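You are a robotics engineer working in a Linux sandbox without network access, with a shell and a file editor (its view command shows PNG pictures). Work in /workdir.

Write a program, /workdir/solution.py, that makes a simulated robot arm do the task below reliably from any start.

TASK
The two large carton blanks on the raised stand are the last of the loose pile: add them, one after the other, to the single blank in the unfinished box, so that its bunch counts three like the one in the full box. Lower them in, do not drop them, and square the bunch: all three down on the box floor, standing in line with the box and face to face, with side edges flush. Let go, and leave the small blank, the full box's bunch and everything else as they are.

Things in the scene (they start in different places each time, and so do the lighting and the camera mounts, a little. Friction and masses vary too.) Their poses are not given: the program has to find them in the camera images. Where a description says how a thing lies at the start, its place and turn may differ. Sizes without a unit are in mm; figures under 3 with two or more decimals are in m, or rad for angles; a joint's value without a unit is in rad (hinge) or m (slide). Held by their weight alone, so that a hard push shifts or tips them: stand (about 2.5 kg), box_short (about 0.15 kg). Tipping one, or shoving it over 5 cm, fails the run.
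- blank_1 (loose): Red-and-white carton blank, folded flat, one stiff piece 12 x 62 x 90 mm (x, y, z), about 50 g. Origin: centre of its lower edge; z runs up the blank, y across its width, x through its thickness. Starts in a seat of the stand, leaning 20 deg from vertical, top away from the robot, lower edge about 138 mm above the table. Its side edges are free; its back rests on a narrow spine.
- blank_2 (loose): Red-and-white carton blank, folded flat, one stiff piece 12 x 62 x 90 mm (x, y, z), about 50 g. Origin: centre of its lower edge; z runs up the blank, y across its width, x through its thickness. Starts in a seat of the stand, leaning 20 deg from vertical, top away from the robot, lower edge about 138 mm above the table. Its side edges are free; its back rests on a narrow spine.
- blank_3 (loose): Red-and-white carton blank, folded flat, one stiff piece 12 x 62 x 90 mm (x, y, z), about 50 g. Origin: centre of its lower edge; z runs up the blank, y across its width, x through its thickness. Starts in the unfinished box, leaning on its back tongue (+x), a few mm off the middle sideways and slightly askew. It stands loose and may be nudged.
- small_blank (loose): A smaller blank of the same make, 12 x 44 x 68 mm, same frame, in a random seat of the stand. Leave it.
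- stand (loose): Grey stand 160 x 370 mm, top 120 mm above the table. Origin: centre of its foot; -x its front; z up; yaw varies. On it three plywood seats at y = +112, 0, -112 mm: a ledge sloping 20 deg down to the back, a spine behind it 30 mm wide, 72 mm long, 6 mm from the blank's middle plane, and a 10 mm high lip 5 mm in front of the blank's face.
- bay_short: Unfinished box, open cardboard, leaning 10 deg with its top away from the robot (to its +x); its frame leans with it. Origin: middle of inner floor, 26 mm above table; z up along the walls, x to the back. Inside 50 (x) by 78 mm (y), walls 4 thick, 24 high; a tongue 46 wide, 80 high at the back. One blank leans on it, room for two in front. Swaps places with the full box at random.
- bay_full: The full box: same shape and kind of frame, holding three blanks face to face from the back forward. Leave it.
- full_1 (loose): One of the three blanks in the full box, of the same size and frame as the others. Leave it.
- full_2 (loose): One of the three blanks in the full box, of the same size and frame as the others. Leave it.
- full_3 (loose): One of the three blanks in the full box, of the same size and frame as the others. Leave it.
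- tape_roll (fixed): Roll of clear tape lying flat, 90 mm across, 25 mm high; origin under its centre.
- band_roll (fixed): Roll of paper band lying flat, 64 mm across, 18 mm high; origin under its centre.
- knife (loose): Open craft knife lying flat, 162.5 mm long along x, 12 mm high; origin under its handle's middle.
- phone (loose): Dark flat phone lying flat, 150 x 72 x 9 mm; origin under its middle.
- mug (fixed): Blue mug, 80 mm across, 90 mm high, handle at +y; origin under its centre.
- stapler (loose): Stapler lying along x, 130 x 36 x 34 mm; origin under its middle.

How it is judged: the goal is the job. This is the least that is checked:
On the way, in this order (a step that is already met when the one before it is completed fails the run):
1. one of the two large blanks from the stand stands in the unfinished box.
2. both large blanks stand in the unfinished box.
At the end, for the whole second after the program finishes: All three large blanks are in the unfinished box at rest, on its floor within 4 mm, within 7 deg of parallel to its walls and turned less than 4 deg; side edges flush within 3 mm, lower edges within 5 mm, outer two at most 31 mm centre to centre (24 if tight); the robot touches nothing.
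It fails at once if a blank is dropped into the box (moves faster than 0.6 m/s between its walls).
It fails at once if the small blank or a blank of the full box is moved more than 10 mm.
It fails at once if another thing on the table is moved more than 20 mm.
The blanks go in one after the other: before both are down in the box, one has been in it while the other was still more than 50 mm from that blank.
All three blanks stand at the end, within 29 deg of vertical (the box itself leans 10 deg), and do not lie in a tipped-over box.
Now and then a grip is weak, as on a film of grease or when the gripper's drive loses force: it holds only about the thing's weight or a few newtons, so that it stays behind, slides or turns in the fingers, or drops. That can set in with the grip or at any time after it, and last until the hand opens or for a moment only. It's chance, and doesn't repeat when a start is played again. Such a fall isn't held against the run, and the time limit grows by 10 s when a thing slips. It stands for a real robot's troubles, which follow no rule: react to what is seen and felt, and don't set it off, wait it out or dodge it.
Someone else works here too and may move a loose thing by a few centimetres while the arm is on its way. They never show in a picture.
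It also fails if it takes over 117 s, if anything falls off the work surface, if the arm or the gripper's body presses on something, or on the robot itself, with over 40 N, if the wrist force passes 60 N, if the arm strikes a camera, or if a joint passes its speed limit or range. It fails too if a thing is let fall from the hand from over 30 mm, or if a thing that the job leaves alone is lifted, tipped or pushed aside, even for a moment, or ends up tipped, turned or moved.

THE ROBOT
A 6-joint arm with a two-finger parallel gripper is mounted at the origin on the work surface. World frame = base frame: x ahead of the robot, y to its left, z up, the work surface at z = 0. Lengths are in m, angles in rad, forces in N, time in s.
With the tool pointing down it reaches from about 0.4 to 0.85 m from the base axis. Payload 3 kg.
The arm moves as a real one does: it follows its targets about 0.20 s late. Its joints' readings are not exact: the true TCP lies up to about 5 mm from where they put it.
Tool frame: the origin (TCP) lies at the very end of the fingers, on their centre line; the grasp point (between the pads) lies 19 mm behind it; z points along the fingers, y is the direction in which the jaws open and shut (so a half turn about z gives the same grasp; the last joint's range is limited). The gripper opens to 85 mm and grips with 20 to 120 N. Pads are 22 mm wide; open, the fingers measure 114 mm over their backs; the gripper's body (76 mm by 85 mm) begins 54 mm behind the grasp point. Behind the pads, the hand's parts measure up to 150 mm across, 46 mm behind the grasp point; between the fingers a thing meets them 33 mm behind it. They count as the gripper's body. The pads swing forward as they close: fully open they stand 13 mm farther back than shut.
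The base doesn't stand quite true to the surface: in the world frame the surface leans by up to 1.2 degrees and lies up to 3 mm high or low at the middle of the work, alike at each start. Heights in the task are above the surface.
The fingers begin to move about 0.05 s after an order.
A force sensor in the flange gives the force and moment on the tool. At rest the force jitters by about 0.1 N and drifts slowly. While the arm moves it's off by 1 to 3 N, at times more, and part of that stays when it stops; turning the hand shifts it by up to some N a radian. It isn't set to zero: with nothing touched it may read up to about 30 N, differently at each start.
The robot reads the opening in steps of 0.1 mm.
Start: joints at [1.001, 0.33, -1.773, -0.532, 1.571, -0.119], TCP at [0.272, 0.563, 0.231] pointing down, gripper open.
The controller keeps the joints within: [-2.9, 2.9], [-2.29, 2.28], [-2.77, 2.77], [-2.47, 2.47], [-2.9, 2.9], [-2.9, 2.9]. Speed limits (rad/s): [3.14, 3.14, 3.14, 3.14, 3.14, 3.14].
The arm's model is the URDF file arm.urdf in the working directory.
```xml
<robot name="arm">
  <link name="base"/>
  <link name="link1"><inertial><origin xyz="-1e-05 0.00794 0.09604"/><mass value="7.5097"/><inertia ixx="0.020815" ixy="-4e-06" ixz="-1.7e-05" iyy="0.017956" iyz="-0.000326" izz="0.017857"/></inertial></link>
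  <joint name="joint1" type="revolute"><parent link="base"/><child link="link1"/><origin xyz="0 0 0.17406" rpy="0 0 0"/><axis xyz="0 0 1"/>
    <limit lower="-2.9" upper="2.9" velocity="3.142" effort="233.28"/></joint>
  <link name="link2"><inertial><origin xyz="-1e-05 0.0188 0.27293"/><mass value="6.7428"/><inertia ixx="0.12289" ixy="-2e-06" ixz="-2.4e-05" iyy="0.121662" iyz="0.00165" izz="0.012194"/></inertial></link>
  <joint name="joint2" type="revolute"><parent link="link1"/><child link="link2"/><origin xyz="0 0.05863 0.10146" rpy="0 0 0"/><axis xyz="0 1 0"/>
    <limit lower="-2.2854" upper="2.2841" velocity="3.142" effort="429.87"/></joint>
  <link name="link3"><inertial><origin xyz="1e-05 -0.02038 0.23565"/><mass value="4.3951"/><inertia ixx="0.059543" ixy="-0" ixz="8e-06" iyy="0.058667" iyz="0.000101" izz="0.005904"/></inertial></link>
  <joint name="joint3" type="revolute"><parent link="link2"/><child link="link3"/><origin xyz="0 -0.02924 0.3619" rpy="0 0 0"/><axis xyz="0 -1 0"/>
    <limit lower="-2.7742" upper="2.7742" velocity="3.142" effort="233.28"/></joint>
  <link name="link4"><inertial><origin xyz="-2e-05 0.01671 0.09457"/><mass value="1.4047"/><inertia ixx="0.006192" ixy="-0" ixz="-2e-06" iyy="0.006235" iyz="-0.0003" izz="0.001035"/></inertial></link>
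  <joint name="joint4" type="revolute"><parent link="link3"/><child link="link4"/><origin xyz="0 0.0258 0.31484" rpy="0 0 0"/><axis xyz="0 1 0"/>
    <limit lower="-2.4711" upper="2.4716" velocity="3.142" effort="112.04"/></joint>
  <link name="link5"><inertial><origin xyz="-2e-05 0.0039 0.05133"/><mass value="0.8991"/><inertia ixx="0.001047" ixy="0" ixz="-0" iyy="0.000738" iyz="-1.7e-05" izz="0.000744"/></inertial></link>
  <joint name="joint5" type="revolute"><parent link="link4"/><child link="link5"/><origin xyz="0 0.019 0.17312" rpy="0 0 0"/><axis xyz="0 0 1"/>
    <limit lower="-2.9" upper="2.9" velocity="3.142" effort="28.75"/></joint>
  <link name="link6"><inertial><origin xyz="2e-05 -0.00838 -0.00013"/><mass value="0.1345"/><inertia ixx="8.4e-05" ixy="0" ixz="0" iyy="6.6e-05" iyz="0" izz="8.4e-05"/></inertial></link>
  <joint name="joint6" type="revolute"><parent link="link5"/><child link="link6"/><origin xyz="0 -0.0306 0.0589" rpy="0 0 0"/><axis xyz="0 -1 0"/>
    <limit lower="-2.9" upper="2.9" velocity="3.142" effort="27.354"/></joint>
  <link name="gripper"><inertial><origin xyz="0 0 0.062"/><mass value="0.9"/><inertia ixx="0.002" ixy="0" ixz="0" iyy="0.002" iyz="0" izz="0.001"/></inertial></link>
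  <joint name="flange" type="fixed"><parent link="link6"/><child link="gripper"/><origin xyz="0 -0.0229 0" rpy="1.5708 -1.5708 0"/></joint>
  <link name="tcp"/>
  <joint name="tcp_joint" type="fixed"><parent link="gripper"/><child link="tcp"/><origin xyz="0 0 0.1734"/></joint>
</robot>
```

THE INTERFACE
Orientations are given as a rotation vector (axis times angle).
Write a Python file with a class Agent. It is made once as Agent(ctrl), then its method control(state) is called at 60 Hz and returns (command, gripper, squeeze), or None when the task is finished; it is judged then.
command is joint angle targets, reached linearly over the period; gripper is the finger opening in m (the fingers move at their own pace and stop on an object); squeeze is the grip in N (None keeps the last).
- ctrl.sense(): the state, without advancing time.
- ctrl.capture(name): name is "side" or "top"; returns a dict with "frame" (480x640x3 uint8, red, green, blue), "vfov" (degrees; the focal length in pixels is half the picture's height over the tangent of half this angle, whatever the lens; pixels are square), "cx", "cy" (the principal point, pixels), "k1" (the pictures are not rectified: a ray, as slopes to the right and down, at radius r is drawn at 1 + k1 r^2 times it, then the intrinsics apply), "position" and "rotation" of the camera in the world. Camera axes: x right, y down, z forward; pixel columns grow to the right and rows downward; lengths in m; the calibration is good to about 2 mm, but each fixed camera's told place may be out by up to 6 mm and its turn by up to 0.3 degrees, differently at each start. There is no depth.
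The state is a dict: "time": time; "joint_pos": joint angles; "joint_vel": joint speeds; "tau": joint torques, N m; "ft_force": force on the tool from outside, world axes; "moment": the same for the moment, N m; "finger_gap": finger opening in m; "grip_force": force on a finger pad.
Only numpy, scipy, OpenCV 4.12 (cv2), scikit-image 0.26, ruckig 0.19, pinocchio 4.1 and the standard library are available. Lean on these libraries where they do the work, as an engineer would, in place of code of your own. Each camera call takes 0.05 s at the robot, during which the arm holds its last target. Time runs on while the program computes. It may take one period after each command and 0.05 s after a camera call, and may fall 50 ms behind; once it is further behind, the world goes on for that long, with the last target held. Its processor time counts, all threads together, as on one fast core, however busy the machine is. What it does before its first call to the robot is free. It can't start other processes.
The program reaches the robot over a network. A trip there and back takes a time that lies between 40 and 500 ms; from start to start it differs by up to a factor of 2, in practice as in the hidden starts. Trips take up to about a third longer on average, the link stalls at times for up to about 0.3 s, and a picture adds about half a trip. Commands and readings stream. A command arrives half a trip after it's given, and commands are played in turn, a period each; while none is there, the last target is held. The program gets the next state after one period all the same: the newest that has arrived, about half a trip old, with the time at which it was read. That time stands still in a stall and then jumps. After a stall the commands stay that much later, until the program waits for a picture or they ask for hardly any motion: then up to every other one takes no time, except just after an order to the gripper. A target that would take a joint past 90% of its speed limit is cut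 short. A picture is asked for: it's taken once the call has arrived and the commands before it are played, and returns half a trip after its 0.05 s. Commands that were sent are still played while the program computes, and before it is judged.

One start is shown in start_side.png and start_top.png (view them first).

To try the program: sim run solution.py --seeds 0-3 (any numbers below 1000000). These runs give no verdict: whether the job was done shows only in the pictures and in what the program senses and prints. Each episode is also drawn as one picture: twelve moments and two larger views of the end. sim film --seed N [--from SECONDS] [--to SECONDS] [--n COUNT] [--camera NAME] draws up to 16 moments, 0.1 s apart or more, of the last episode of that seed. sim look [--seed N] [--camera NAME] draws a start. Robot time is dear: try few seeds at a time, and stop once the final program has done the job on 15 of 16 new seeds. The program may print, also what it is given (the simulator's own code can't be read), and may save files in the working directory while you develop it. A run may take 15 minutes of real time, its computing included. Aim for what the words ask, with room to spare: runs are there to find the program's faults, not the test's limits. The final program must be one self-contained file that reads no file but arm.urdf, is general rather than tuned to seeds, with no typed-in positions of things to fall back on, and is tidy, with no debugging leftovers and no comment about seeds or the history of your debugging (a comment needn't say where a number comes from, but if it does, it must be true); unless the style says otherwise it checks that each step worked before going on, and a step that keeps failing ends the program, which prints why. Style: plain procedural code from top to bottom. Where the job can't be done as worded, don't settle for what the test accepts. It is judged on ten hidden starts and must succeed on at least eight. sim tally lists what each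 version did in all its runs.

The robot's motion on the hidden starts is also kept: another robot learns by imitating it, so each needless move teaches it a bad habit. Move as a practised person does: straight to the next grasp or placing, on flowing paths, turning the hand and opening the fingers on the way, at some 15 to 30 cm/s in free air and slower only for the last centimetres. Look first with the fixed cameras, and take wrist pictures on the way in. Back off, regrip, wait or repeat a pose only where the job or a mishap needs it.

View /workdir/start_side.png

View /workdir/start_top.png

```bash
cd /workdir; ls -la; sim --help; cat arm.urdf | head -50; nproc; python3 -V
```

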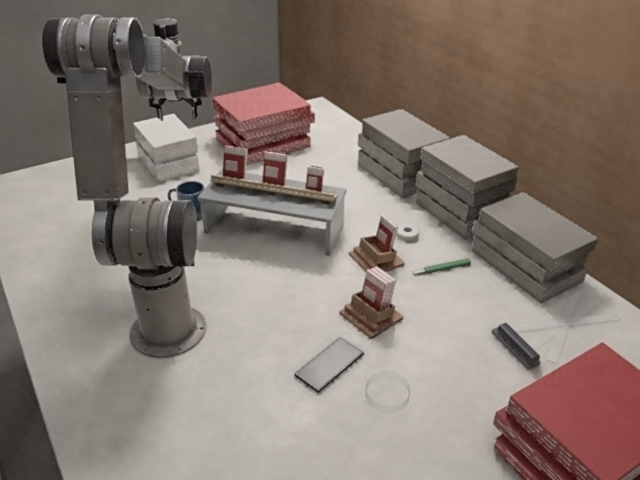

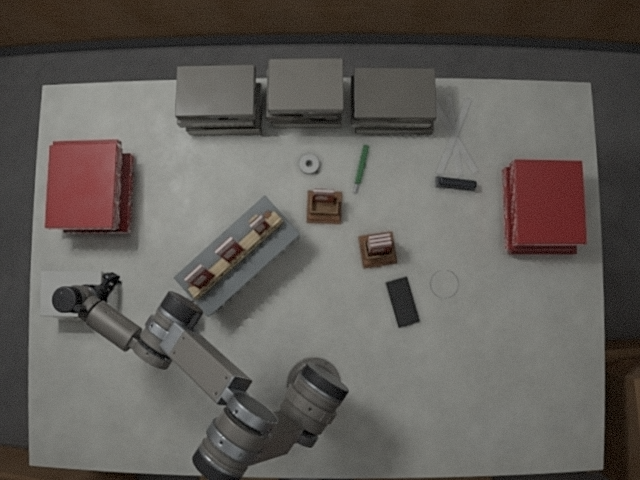

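```text
total 828
drwxr-xr-x  3 agent agent   4096 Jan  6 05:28 .
drwxr-xr-x 23 root  root    4096 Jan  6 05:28 ..
-rw-r--r--  1 agent agent   3056 Jan  1  1970 arm.urdf
drwxr-xr-x  2 agent agent   4096 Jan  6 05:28 pics
-rw-r--r--  1 agent agent 393299 Jan  1  1970 start_side.png
-rw-r--r--  1 agent agent 430189 Jan  1  1970 start_top.png
usage: sim [-h] {run,look,film,tally} ...

positional arguments:
  {run,look,film,tally}

options:
  -h, --help            show this help message and exit
<robot name="arm">
  <link name="base"/>
  <link name="link1"><inertial><origin xyz="-1e-05 0.00794 0.09604"/><mass value="7.5097"/><inertia ixx="0.020815" ixy="-4e-06" ixz="-1.7e-05" iyy="0.017956" iyz="-0.000326" izz="0.017857"/></inertial></link>
  <joint name="joint1" type="revolute"><parent link="base"/><child link="link1"/><origin xyz="0 0 0.17406" rpy="0 0 0"/><axis xyz="0 0 1"/>
    <limit lower="-2.9" upper="2.9" velocity="3.142" effort="233.28"/></joint>
  <link name="link2"><inertial><origin xyz="-1e-05 0.0188 0.27293"/><mass value="6.7428"/><inertia ixx="0.12289" ixy="-2e-06" ixz="-2.4e-05" iyy="0.121662" iyz="0.00165" izz="0.012194"/></inertial></link>
  <joint name="joint2" type="revolute"><parent link="link1"/><child link="link2"/><origin xyz="0 0.05863 0.10146" rpy="0 0 0"/><axis xyz="0 1 0"/>
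    <limit lower="-2.2854" upper="2.2841" velocity="3.142" effort="429.87"/></joint>
  <link name="link3"><inertial><origin xyz="1e-05 -0.02038 0.23565"/><mass value="4.3951"/><inertia ixx="0.059543" ixy="-0" ixz="8e-06" iyy="0.058667" iyz="0.000101" izz="0.005904"/></inertial></link>
  <joint name="joint3" type="revolute"><parent link="link2"/><child link="link3"/><origin xyz="0 -0.02924 0.3619" rpy="0 0 0"/><axis xyz="0 -1 0"/>
    <limit lower="-2.7742" upper="2.7742" velocity="3.142" effort="233.28"/></joint>
  <link name="link4"><inertial><origin xyz="-2e-05 0.01671 0.09457"/><mass value="1.4047"/><inertia ixx="0.006192" ixy="-0" ixz="-2e-06" iyy="0.006235" iyz="-0.0003" izz="0.001035"/></inertial></link>
  <joint name="joint4" type="revolute"><parent link="link3"/><child link="link4"/><origin xyz="0 0.0258 0.31484" rpy="0 0 0"/><axis xyz="0 1 0"/>
    <limit lower="-2.4711" upper="2.4716" velocity="3.142" effort="112.04"/></joint>
  <link name="link5"><inertial><origin xyz="-2e-05 0.0039 0.05133"/><mass value="0.8991"/><inertia ixx="0.001047" ixy="0" ixz="-0" iyy="0.000738" iyz="-1.7e-05" izz="0.000744"/></inertial></link>
  <joint name="joint5" type="revolute"><parent link="link4"/><child link="link5"/><origin xyz="0 0.019 0.17312" rpy="0 0 0"/><axis xyz="0 0 1"/>
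    <limit lower="-2.9" upper="2.9" velocity="3.142" effort="28.75"/></joint>
  <link name="link6"><inertial><origin xyz="2e-05 -0.00838 -0.00013"/><mass value="0.1345"/><inertia ixx="8.4e-05" ixy="0" ixz="0" iyy="6.6e-05" iyz="0" izz="8.4e-05"/></inertial></link>
  <joint name="joint6" type="revolute"><parent link="link5"/><child link="link6"/><origin xyz="0 -0.0306 0.0589" rpy="0 0 0"/><axis xyz="0 -1 0"/>
    <limit lower="-2.9" upper="2.9" velocity="3.142" effort="27.354"/></joint>
  <link name="gripper"><inertial><origin xyz="0 0 0.062"/><mass value="0.9"/><inertia ixx="0.002" ixy="0" ixz="0" iyy="0.002" iyz="0" izz="0.001"/></inertial></link>
  <joint name="flange" type="fixed"><parent link="link6"/><child link="gripper"/><origin xyz="0 -0.0229 0" rpy="1.5708 -1.5708 0"/></joint>
  <link name="tcp"/>
  <joint name="tcp_joint" type="fixed"><parent link="gripper"/><child link="tcp"/><origin xyz="0 0 0.1734"/></joint>
</robot>4
Python 3.13.15
```

```bash
cd /workdir; ls -la pics; for c in run look film tally; do sim $c --help; done
python3 -c "
import cv2
for n,(x0,y0,x1,y1) in {'side':(190,130,430,350),'top':(160,150,420,330)}.items():
    im=cv2.imread(f'start_{n}.png'); print(im.shape)
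    cv2.imwrite(f'/tmp/z_{n}.png',cv2.resize(im[y0:y1,x0:x1],None,fx=5,fy=5,interpolation=cv2.INTER_CUBIC))
"
```

View /tmp/z_side.png

View /tmp/z_top.png

```text
total 8
drwxr-xr-x 2 agent agent 4096 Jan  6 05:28 .
drwxr-xr-x 3 agent agent 4096 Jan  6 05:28 ..
usage: sim run [-h] [--seeds SEEDS] [--film] program

positional arguments:
  program

options:
  -h, --help     show this help message and exit
  --seeds SEEDS
  --film
usage: sim look [-h] [--seed SEED] [--camera CAMERA]

options:
  -h, --help       show this help message and exit
  --seed SEED
  --camera CAMERA
usage: sim film [-h] [--seed SEED] [--from START] [--to STOP] [--n N]
                [--camera CAMERA]

options:
  -h, --help       show this help message and exit
  --seed SEED
  --from START
  --to STOP
  --n N
  --camera CAMERA
usage: sim tally [-h] [program]

positional arguments:
  program

options:
  -h, --help  show this help message and exit
(480, 640, 3)
(480, 640, 3)
```

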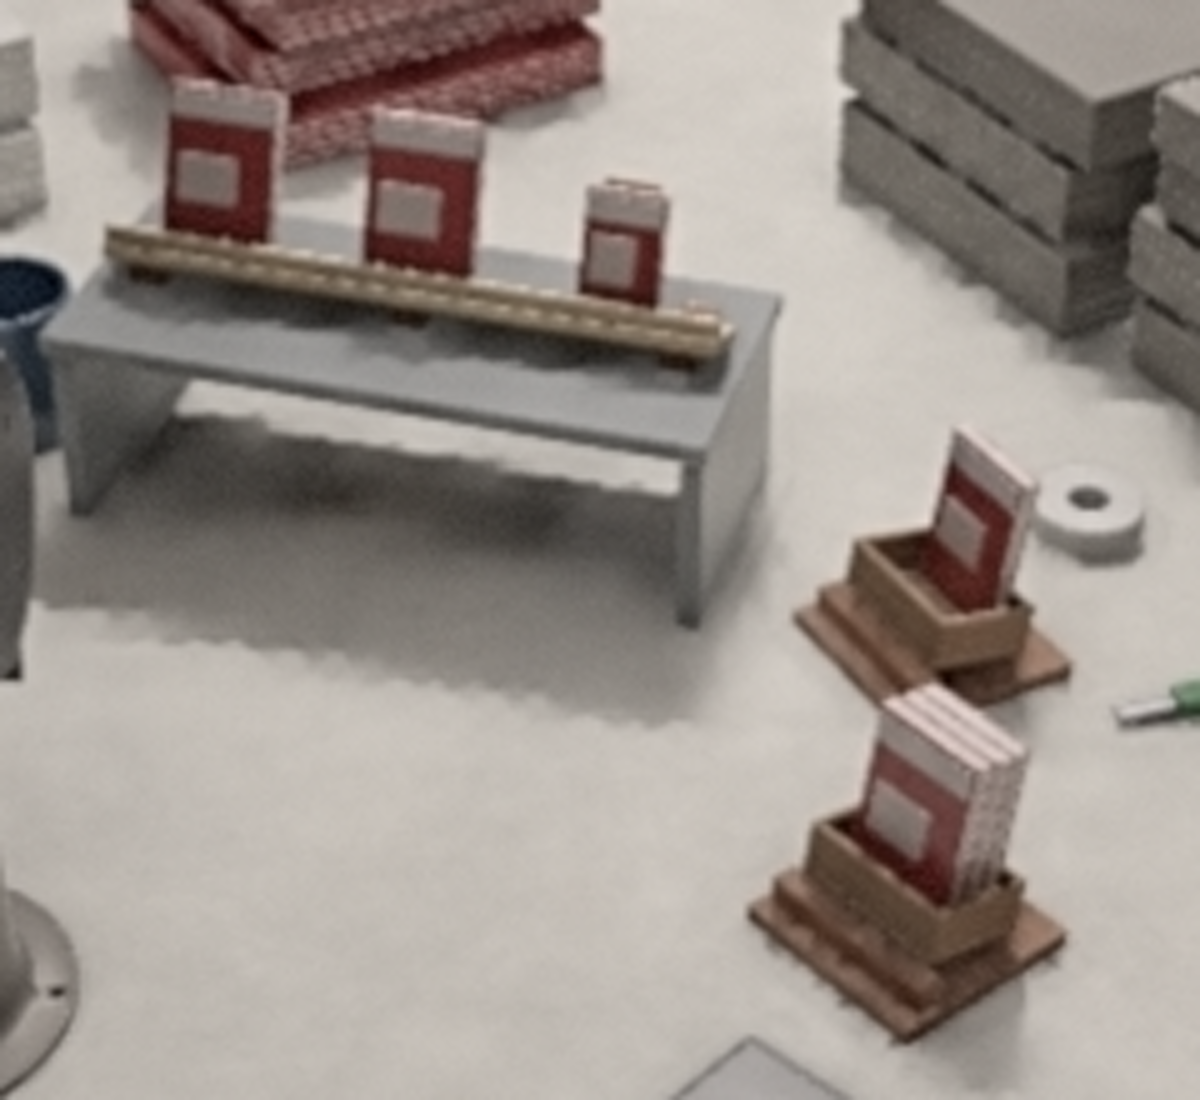

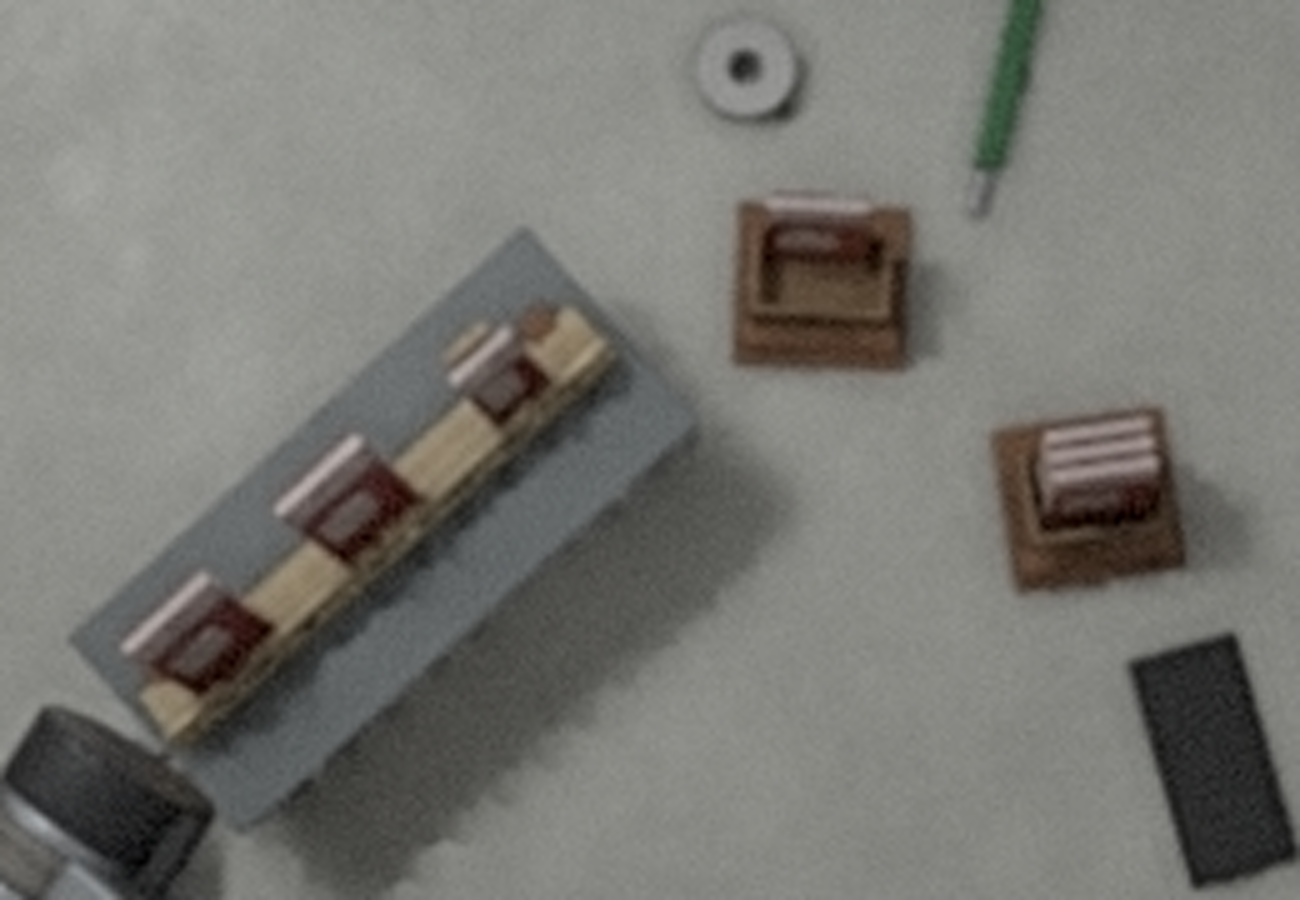

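```bash
cd /workdir; mkdir -p data; cat > probe.py <<'E'
import numpy as np, pickle, time, os
class Agent:
    def __init__(s,ctrl):
        s.c=ctrl; s.n=0
        st=ctrl.sense(); print(st)
        out=[]
        for k in range(2):
          for n in ('top','side'):
            d=ctrl.capture(n); out.append((n,d)); print(n,ctrl.sense()['time'],{k:v for k,v in d.items() if k!='frame'} if k==0 else '')
        pickle.dump(out,open(f'data/p_{time.time():.3f}.pkl','wb'))
    def control(s,st):
        s.n+=1
        if s.n>3: return None
        print(st['time'])
        return st['joint_pos'],0.085,None
E
time sim run probe.py --seeds 0-5; ls data pics; sim look --seed 1; ls pics
```

```text
seed 0: ran (3.24 s)
  peaks (forces smoothed over 0.04 s; joint_speed as a share of its limit): {'wrist_N': 0.03, 'joint_speed': 0.0}
  printed:
    {'time': 0.0, 'joint_pos': array([ 1.00118736,  0.33038521, -1.77327461, -0.53167149,  1.57080226,
           -0.11900569]), 'joint_vel': array([ 5.19971567e-04, -4.41503139e-04, -1.21596571e-03, -2.96073162e-04,
           -1.11362324e-03,  4.70359911e-05]), 'tau': array([-4.38824511e-01, -4.97178449e+01,  2.28577699e+01, -5.64598742e+00,
           -1.56613302e-02,  8.59073894e-03]), 'ft_force': array([  4.29383774,   7.61055335, -12.70670983]), 'moment': array([ 0.17980421, -0.24012412, -0.08257413]), 'grip_force': 0.0, 'finger_gap': 0.08536}
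    top 0.2667 {'vfov': 48.796553267338666, 'cx': 310.9840084156741, 'cy': 240.90857872202093, 'k1': -0.12964923760693697, 'position': array([ 0.32713423, -0.03774247,  1.66117298]), 'rotation': array([-2.16839997,  2.18549812, -0.06983948])}
    side 0.7333 {'vfov': 42.03827862531319, 'cx': 328.8610156471196, 'cy': 235.765895035345, 'k1': -0.05011382547949345, 'position': array([-0.22221043, -1.0904228 ,  0.96536182]), 'rotation': array([-2.10070563,  0.61076456, -0.31370723])}
    top 1.1667 
    side 1.6 
    1.6
    1.6417
    1.6583
seed 1: ran (3.31 s)
  peaks (forces smoothed over 0.04 s; joint_speed as a share of its limit): {'wrist_N': 0.03, 'joint_speed': 0.0}
  printed:
    {'time': 0.0, 'joint_pos': array([ 1.00118999,  0.33038763, -1.77327828, -0.53167411,  1.570803  ,
           -0.11899873]), 'joint_vel': array([-2.01354503e-04,  6.69814342e-05, -1.06211929e-03,  9.46416501e-05,
            8.93602058e-04,  9.57183842e-04]), 'tau': array([-4.34175109e-01, -4.97459598e+01,  2.28683815e+01, -5.64280338e+00,
            8.03098740e-03,  1.99805021e-02]), 'ft_force': array([ 0.95591286, -7.7132444 , -3.28895108]), 'moment': array([-0.07604557,  0.03513443, -0.09692413]), 'grip_force': 0.0, 'finger_gap': 0.08536}
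    top 0.3083 {'vfov': 48.796553267338666, 'cx': 310.9840084156741, 'cy': 240.90857872202093, 'k1': -0.12964923760693697, 'position': array([ 0.30890441, -0.02777787,  1.68315693]), 'rotation': array([-2.14942345,  2.19542704, -0.07275671])}
    side 0.7667 {'vfov': 42.03827862531319, 'cx': 328.8610156471196, 'cy': 235.765895035345, 'k1': -0.05011382547949345, 'position': array([-0.22288428, -1.07596146,  0.98105404]), 'rotation': array([-2.09735077,  0.65083323, -0.2916698 ])}
    top 1.2083 
    side 1.675 
    1.675
    1.6917
    1.7167
seed 2: ran (2.91 s)
  peaks (forces smoothed over 0.04 s; joint_speed as a share of its limit): {'wrist_N': 0.02, 'joint_speed': 0.0}
  printed:
    {'time': 0.0, 'joint_pos': array([ 1.00119353,  0.33038772, -1.77327659, -0.53167174,  1.57080014,
           -0.11899662]), 'joint_vel': array([-0.00033143, -0.00058428,  0.00049194,  0.00051441,  0.00038817,
           -0.00071996]), 'tau': array([-4.38747488e-01, -4.97648589e+01,  2.28569320e+01, -5.64641484e+00,
           -1.37158731e-02, -1.54295473e-02]), 'ft_force': array([ -0.32678067,  -2.56276595, -11.02640957]), 'moment': array([ 0.10891962,  0.14217012, -0.03561516]), 'grip_force': 0.0, 'finger_gap': 0.08536}
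    top 0.2583 {'vfov': 48.796553267338666, 'cx': 310.9840084156741, 'cy': 240.90857872202093, 'k1': -0.12964923760693697, 'position': array([ 0.32022366, -0.01139532,  1.69016821]), 'rotation': array([-2.19682603,  2.16953183, -0.093349  ])}
    side 0.6167 {'vfov': 42.03827862531319, 'cx': 328.8610156471196, 'cy': 235.765895035345, 'k1': -0.05011382547949345, 'position': array([-0.22566231, -1.0731811 ,  1.00331533]), 'rotation': array([-2.11699398,  0.63766211, -0.32231714])}
    top 0.9833 
    side 1.35 
    1.35
    1.3667
    1.3833
seed 3: ran (3.56 s)
  peaks (forces smoothed over 0.04 s; joint_speed as a share of its limit): {'wrist_N': 0.03, 'joint_speed': 0.0}
  printed:
    {'time': 0.0, 'joint_pos': array([ 1.00119098,  0.33038724, -1.77327922, -0.53167204,  1.57080654,
           -0.11900012]), 'joint_vel': array([-5.03214535e-04,  4.04278028e-04, -5.72277058e-05,  7.22045288e-04,
           -4.49934431e-04, -4.75002664e-04]), 'tau': array([-4.56692288e-01, -4.97966114e+01,  2.28521018e+01, -5.62236096e+00,
           -3.59843540e-03, -3.06004674e-03]), 'ft_force': array([3.7314329 , 0.2950453 , 0.95406314]), 'moment': array([ 0.00631286, -0.05214075, -0.01977422]), 'grip_force': 0.0, 'finger_gap': 0.08536}
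    top 0.3583 {'vfov': 48.796553267338666, 'cx': 310.9840084156741, 'cy': 240.90857872202093, 'k1': -0.12964923760693697, 'position': array([ 0.33429376, -0.02737463,  1.68853847]), 'rotation': array([-2.20748345,  2.15777757, -0.0422605 ])}
    side 0.8833 {'vfov': 42.03827862531319, 'cx': 328.8610156471196, 'cy': 235.765895035345, 'k1': -0.05011382547949345, 'position': array([-0.24265697, -1.06658077,  0.96652766]), 'rotation': array([-2.10037238,  0.62615603, -0.32642982])}
    top 1.375 
    side 1.8917 
    1.8917
    1.9083
    1.925
seed 4: ran (3.36 s)
  peaks (forces smoothed over 0.04 s; joint_speed as a share of its limit): {'wrist_N': 0.02, 'joint_speed': 0.0}
  printed:
    {'time': 0.0, 'joint_pos': array([ 1.00119061,  0.33038774, -1.77327733, -0.53166993,  1.57080355,
           -0.1190003 ]), 'joint_vel': array([-0.00011564,  0.00013011, -0.00046808, -0.00032755, -0.00072531,
            0.00029516]), 'tau': array([-4.42486595e-01, -4.97814943e+01,  2.28520058e+01, -5.63791244e+00,
           -3.28901833e-02, -1.17179902e-02]), 'ft_force': array([-9.63831522, -1.08817572, -2.75332333]), 'moment': array([-0.00066981,  0.29660715, -0.10749711]), 'grip_force': 0.0, 'finger_gap': 0.08536}
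    top 0.3083 {'vfov': 48.796553267338666, 'cx': 310.9840084156741, 'cy': 240.90857872202093, 'k1': -0.12964923760693697, 'position': array([ 0.31145993, -0.04011817,  1.68404446]), 'rotation': array([-2.17729251,  2.15124602, -0.06510871])}
    side 0.7833 {'vfov': 42.03827862531319, 'cx': 328.8610156471196, 'cy': 235.765895035345, 'k1': -0.05011382547949345, 'position': array([-0.20748282, -1.10441689,  0.99488863]), 'rotation': array([-2.12094335,  0.59061895, -0.28699475])}
    top 1.25 
    side 1.7083 
    1.7083
    1.725
    1.7667
seed 5: ran (3.03 s)
  peaks (forces smoothed over 0.04 s; joint_speed as a share of its limit): {'wrist_N': 0.03, 'joint_speed': 0.0}
  printed:
    {'time': 0.0, 'joint_pos': array([ 1.00119118,  0.33038495, -1.77327801, -0.53167605,  1.57080405,
           -0.1190036 ]), 'joint_vel': array([ 2.81802335e-04,  9.83965192e-04, -6.79919382e-04, -7.92945534e-04,
            7.76124061e-05,  3.06354176e-05]), 'tau': array([-4.40365842e-01, -4.98207898e+01,  2.28305309e+01, -5.62803043e+00,
           -3.86446441e-02,  9.99639862e-03]), 'ft_force': array([ 1.47439281, -8.8543298 , -1.827889  ]), 'moment': array([-0.53495638, -0.16604312,  0.36750831]), 'grip_force': 0.0, 'finger_gap': 0.08536}
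    top 0.275 {'vfov': 48.796553267338666, 'cx': 310.9840084156741, 'cy': 240.90857872202093, 'k1': -0.12964923760693697, 'position': array([ 0.32059685, -0.01639821,  1.67297503]), 'rotation': array([-2.16696259,  2.20219591, -0.07793419])}
    side 0.6583 {'vfov': 42.03827862531319, 'cx': 328.8610156471196, 'cy': 235.765895035345, 'k1': -0.05011382547949345, 'position': array([-0.24052665, -1.0785678 ,  0.98513869]), 'rotation': array([-2.08164605,  0.65294424, -0.29831395])}
    top 1.0417 
    side 1.4417 
    1.4417
    1.4583
    1.475
seed 0 drawn, picture: /workdir/pics/film_6_0.png
seed 1 drawn, picture: /workdir/pics/film_6_1.png
seed 2 drawn, picture: /workdir/pics/film_6_2.png
seed 3 drawn, picture: /workdir/pics/film_6_3.png
seed 4 drawn, picture: /workdir/pics/film_6_4.png
seed 5 drawn, picture: /workdir/pics/film_6_5.png
6 run
data:
p_1799213385.989.pkl
p_1799213386.071.pkl
p_1799213386.192.pkl
p_1799213386.230.pkl
p_1799213389.929.pkl
p_1799213389.951.pkl

pics:
film_6_0.png
film_6_1.png
film_6_2.png
film_6_3.png
film_6_4.png
film_6_5.png
picture: /workdir/pics/look_1.png
film_6_0.png
film_6_1.png
film_6_2.png
film_6_3.png
film_6_4.png
film_6_5.png
look_1.png

real	0m11.733s
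user	0m0.017s
sys	0m0.016s
```

View /workdir/pics/film_6_1.png

View /workdir/pics/look_1.png

```bash
cd /workdir; cat > /tmp/m.py <<'E'
import pickle,glob,cv2,numpy as np,os
xs=[0.32713423,0.30890441,0.32022366,0.33429376,0.31145993,0.32059685]
for f in glob.glob('data/p_*.pkl'):
    d=pickle.load(open(f,'rb')); s=int(np.argmin(abs(np.array(xs)-d[0][1]['position'][0]))); os.rename(f,f'data/s{s}.pkl')
T=[];S=[]
for s in range(6):
    d=pickle.load(open(f'data/s{s}.pkl','rb'))
    T.append(cv2.resize(d[0][1]['frame'][130:350,140:460,::-1],None,fx=2,fy=2,interpolation=cv2.INTER_CUBIC))
    S.append(cv2.resize(d[1][1]['frame'][130:370,140:460,::-1],None,fx=2,fy=2,interpolation=cv2.INTER_CUBIC))
    print(np.std(d[0][1]['frame'].astype(float)-d[2][1]['frame'])/1.41,np.std(d[1][1]['frame'].astype(float)-d[3][1]['frame'])/1.41)
cv2.imwrite('/tmp/T.png',np.vstack([np.hstack(T[:3]),np.hstack(T[3:])]))
cv2.imwrite('/tmp/S.png',np.vstack([np.hstack(S[:3]),np.hstack(S[3:])]))
E
python3 /tmp/m.py; sim look --seed 1 --camera xx
```

View /tmp/T.png

View /tmp/S.png

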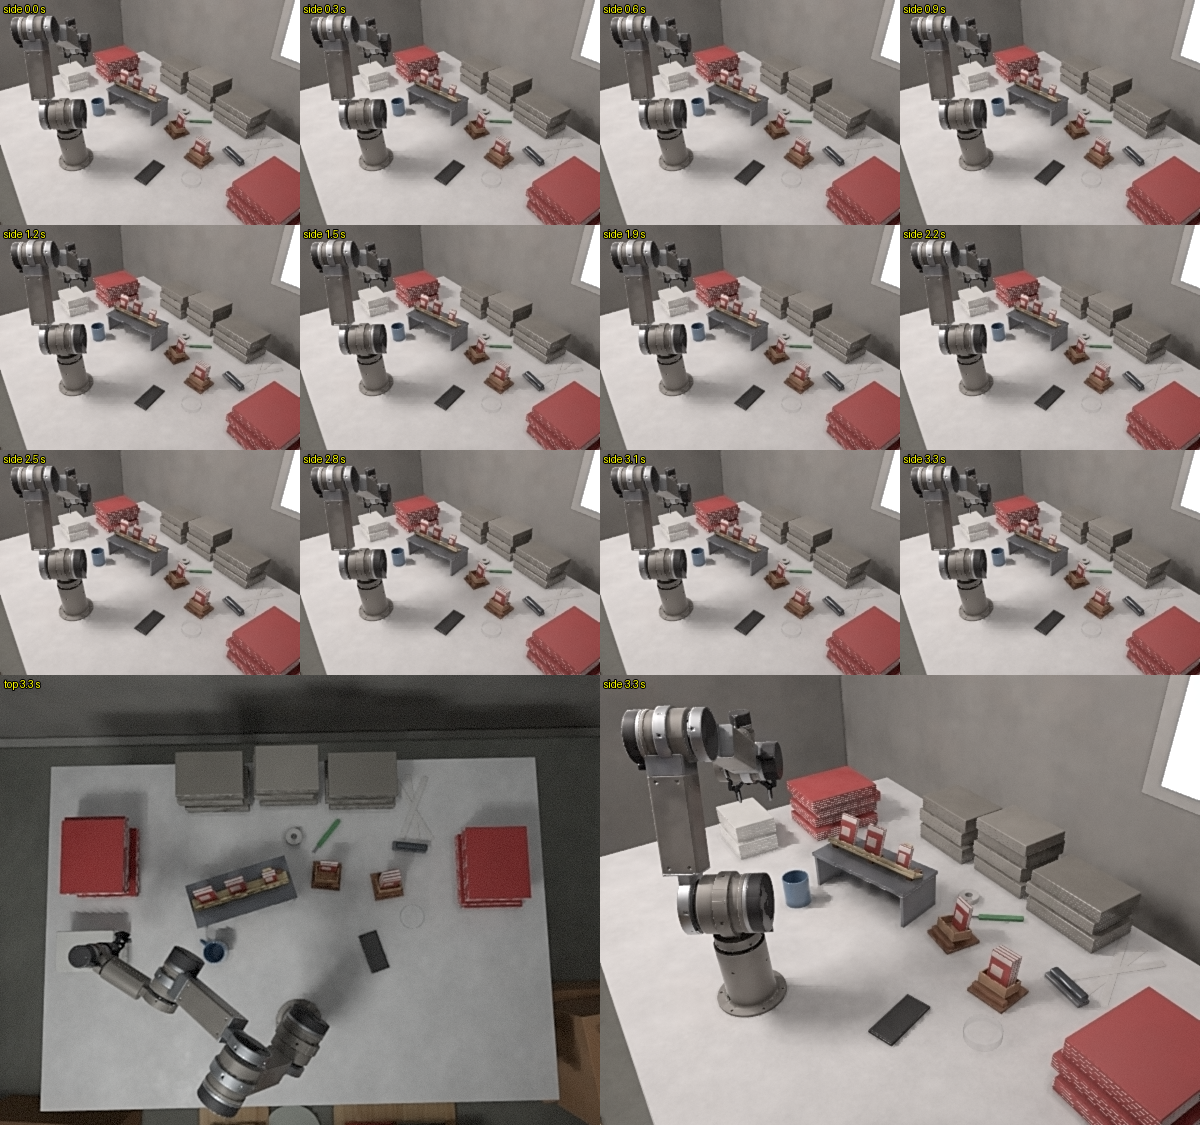

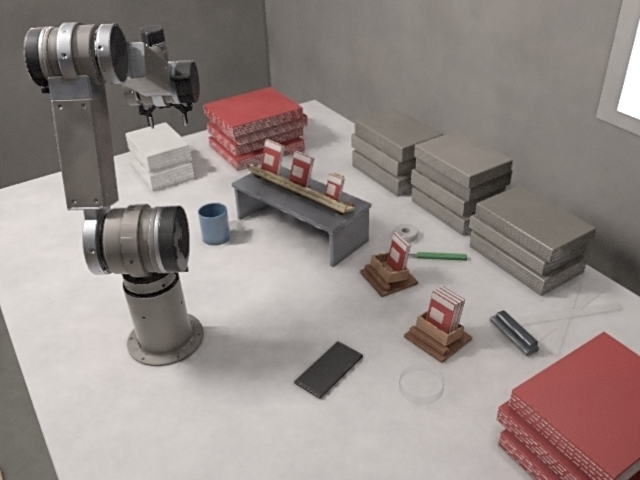

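```text
2.799941797643935 1.4941763441723088
3.022815915009463 1.3681928740958746
2.9126860363857308 1.612873836371825
2.9400353525471177 1.477660635946208
2.9883967814047177 1.4026008103107834
2.9293267288775726 1.3931015204824326
refused: cameras: side, top
```

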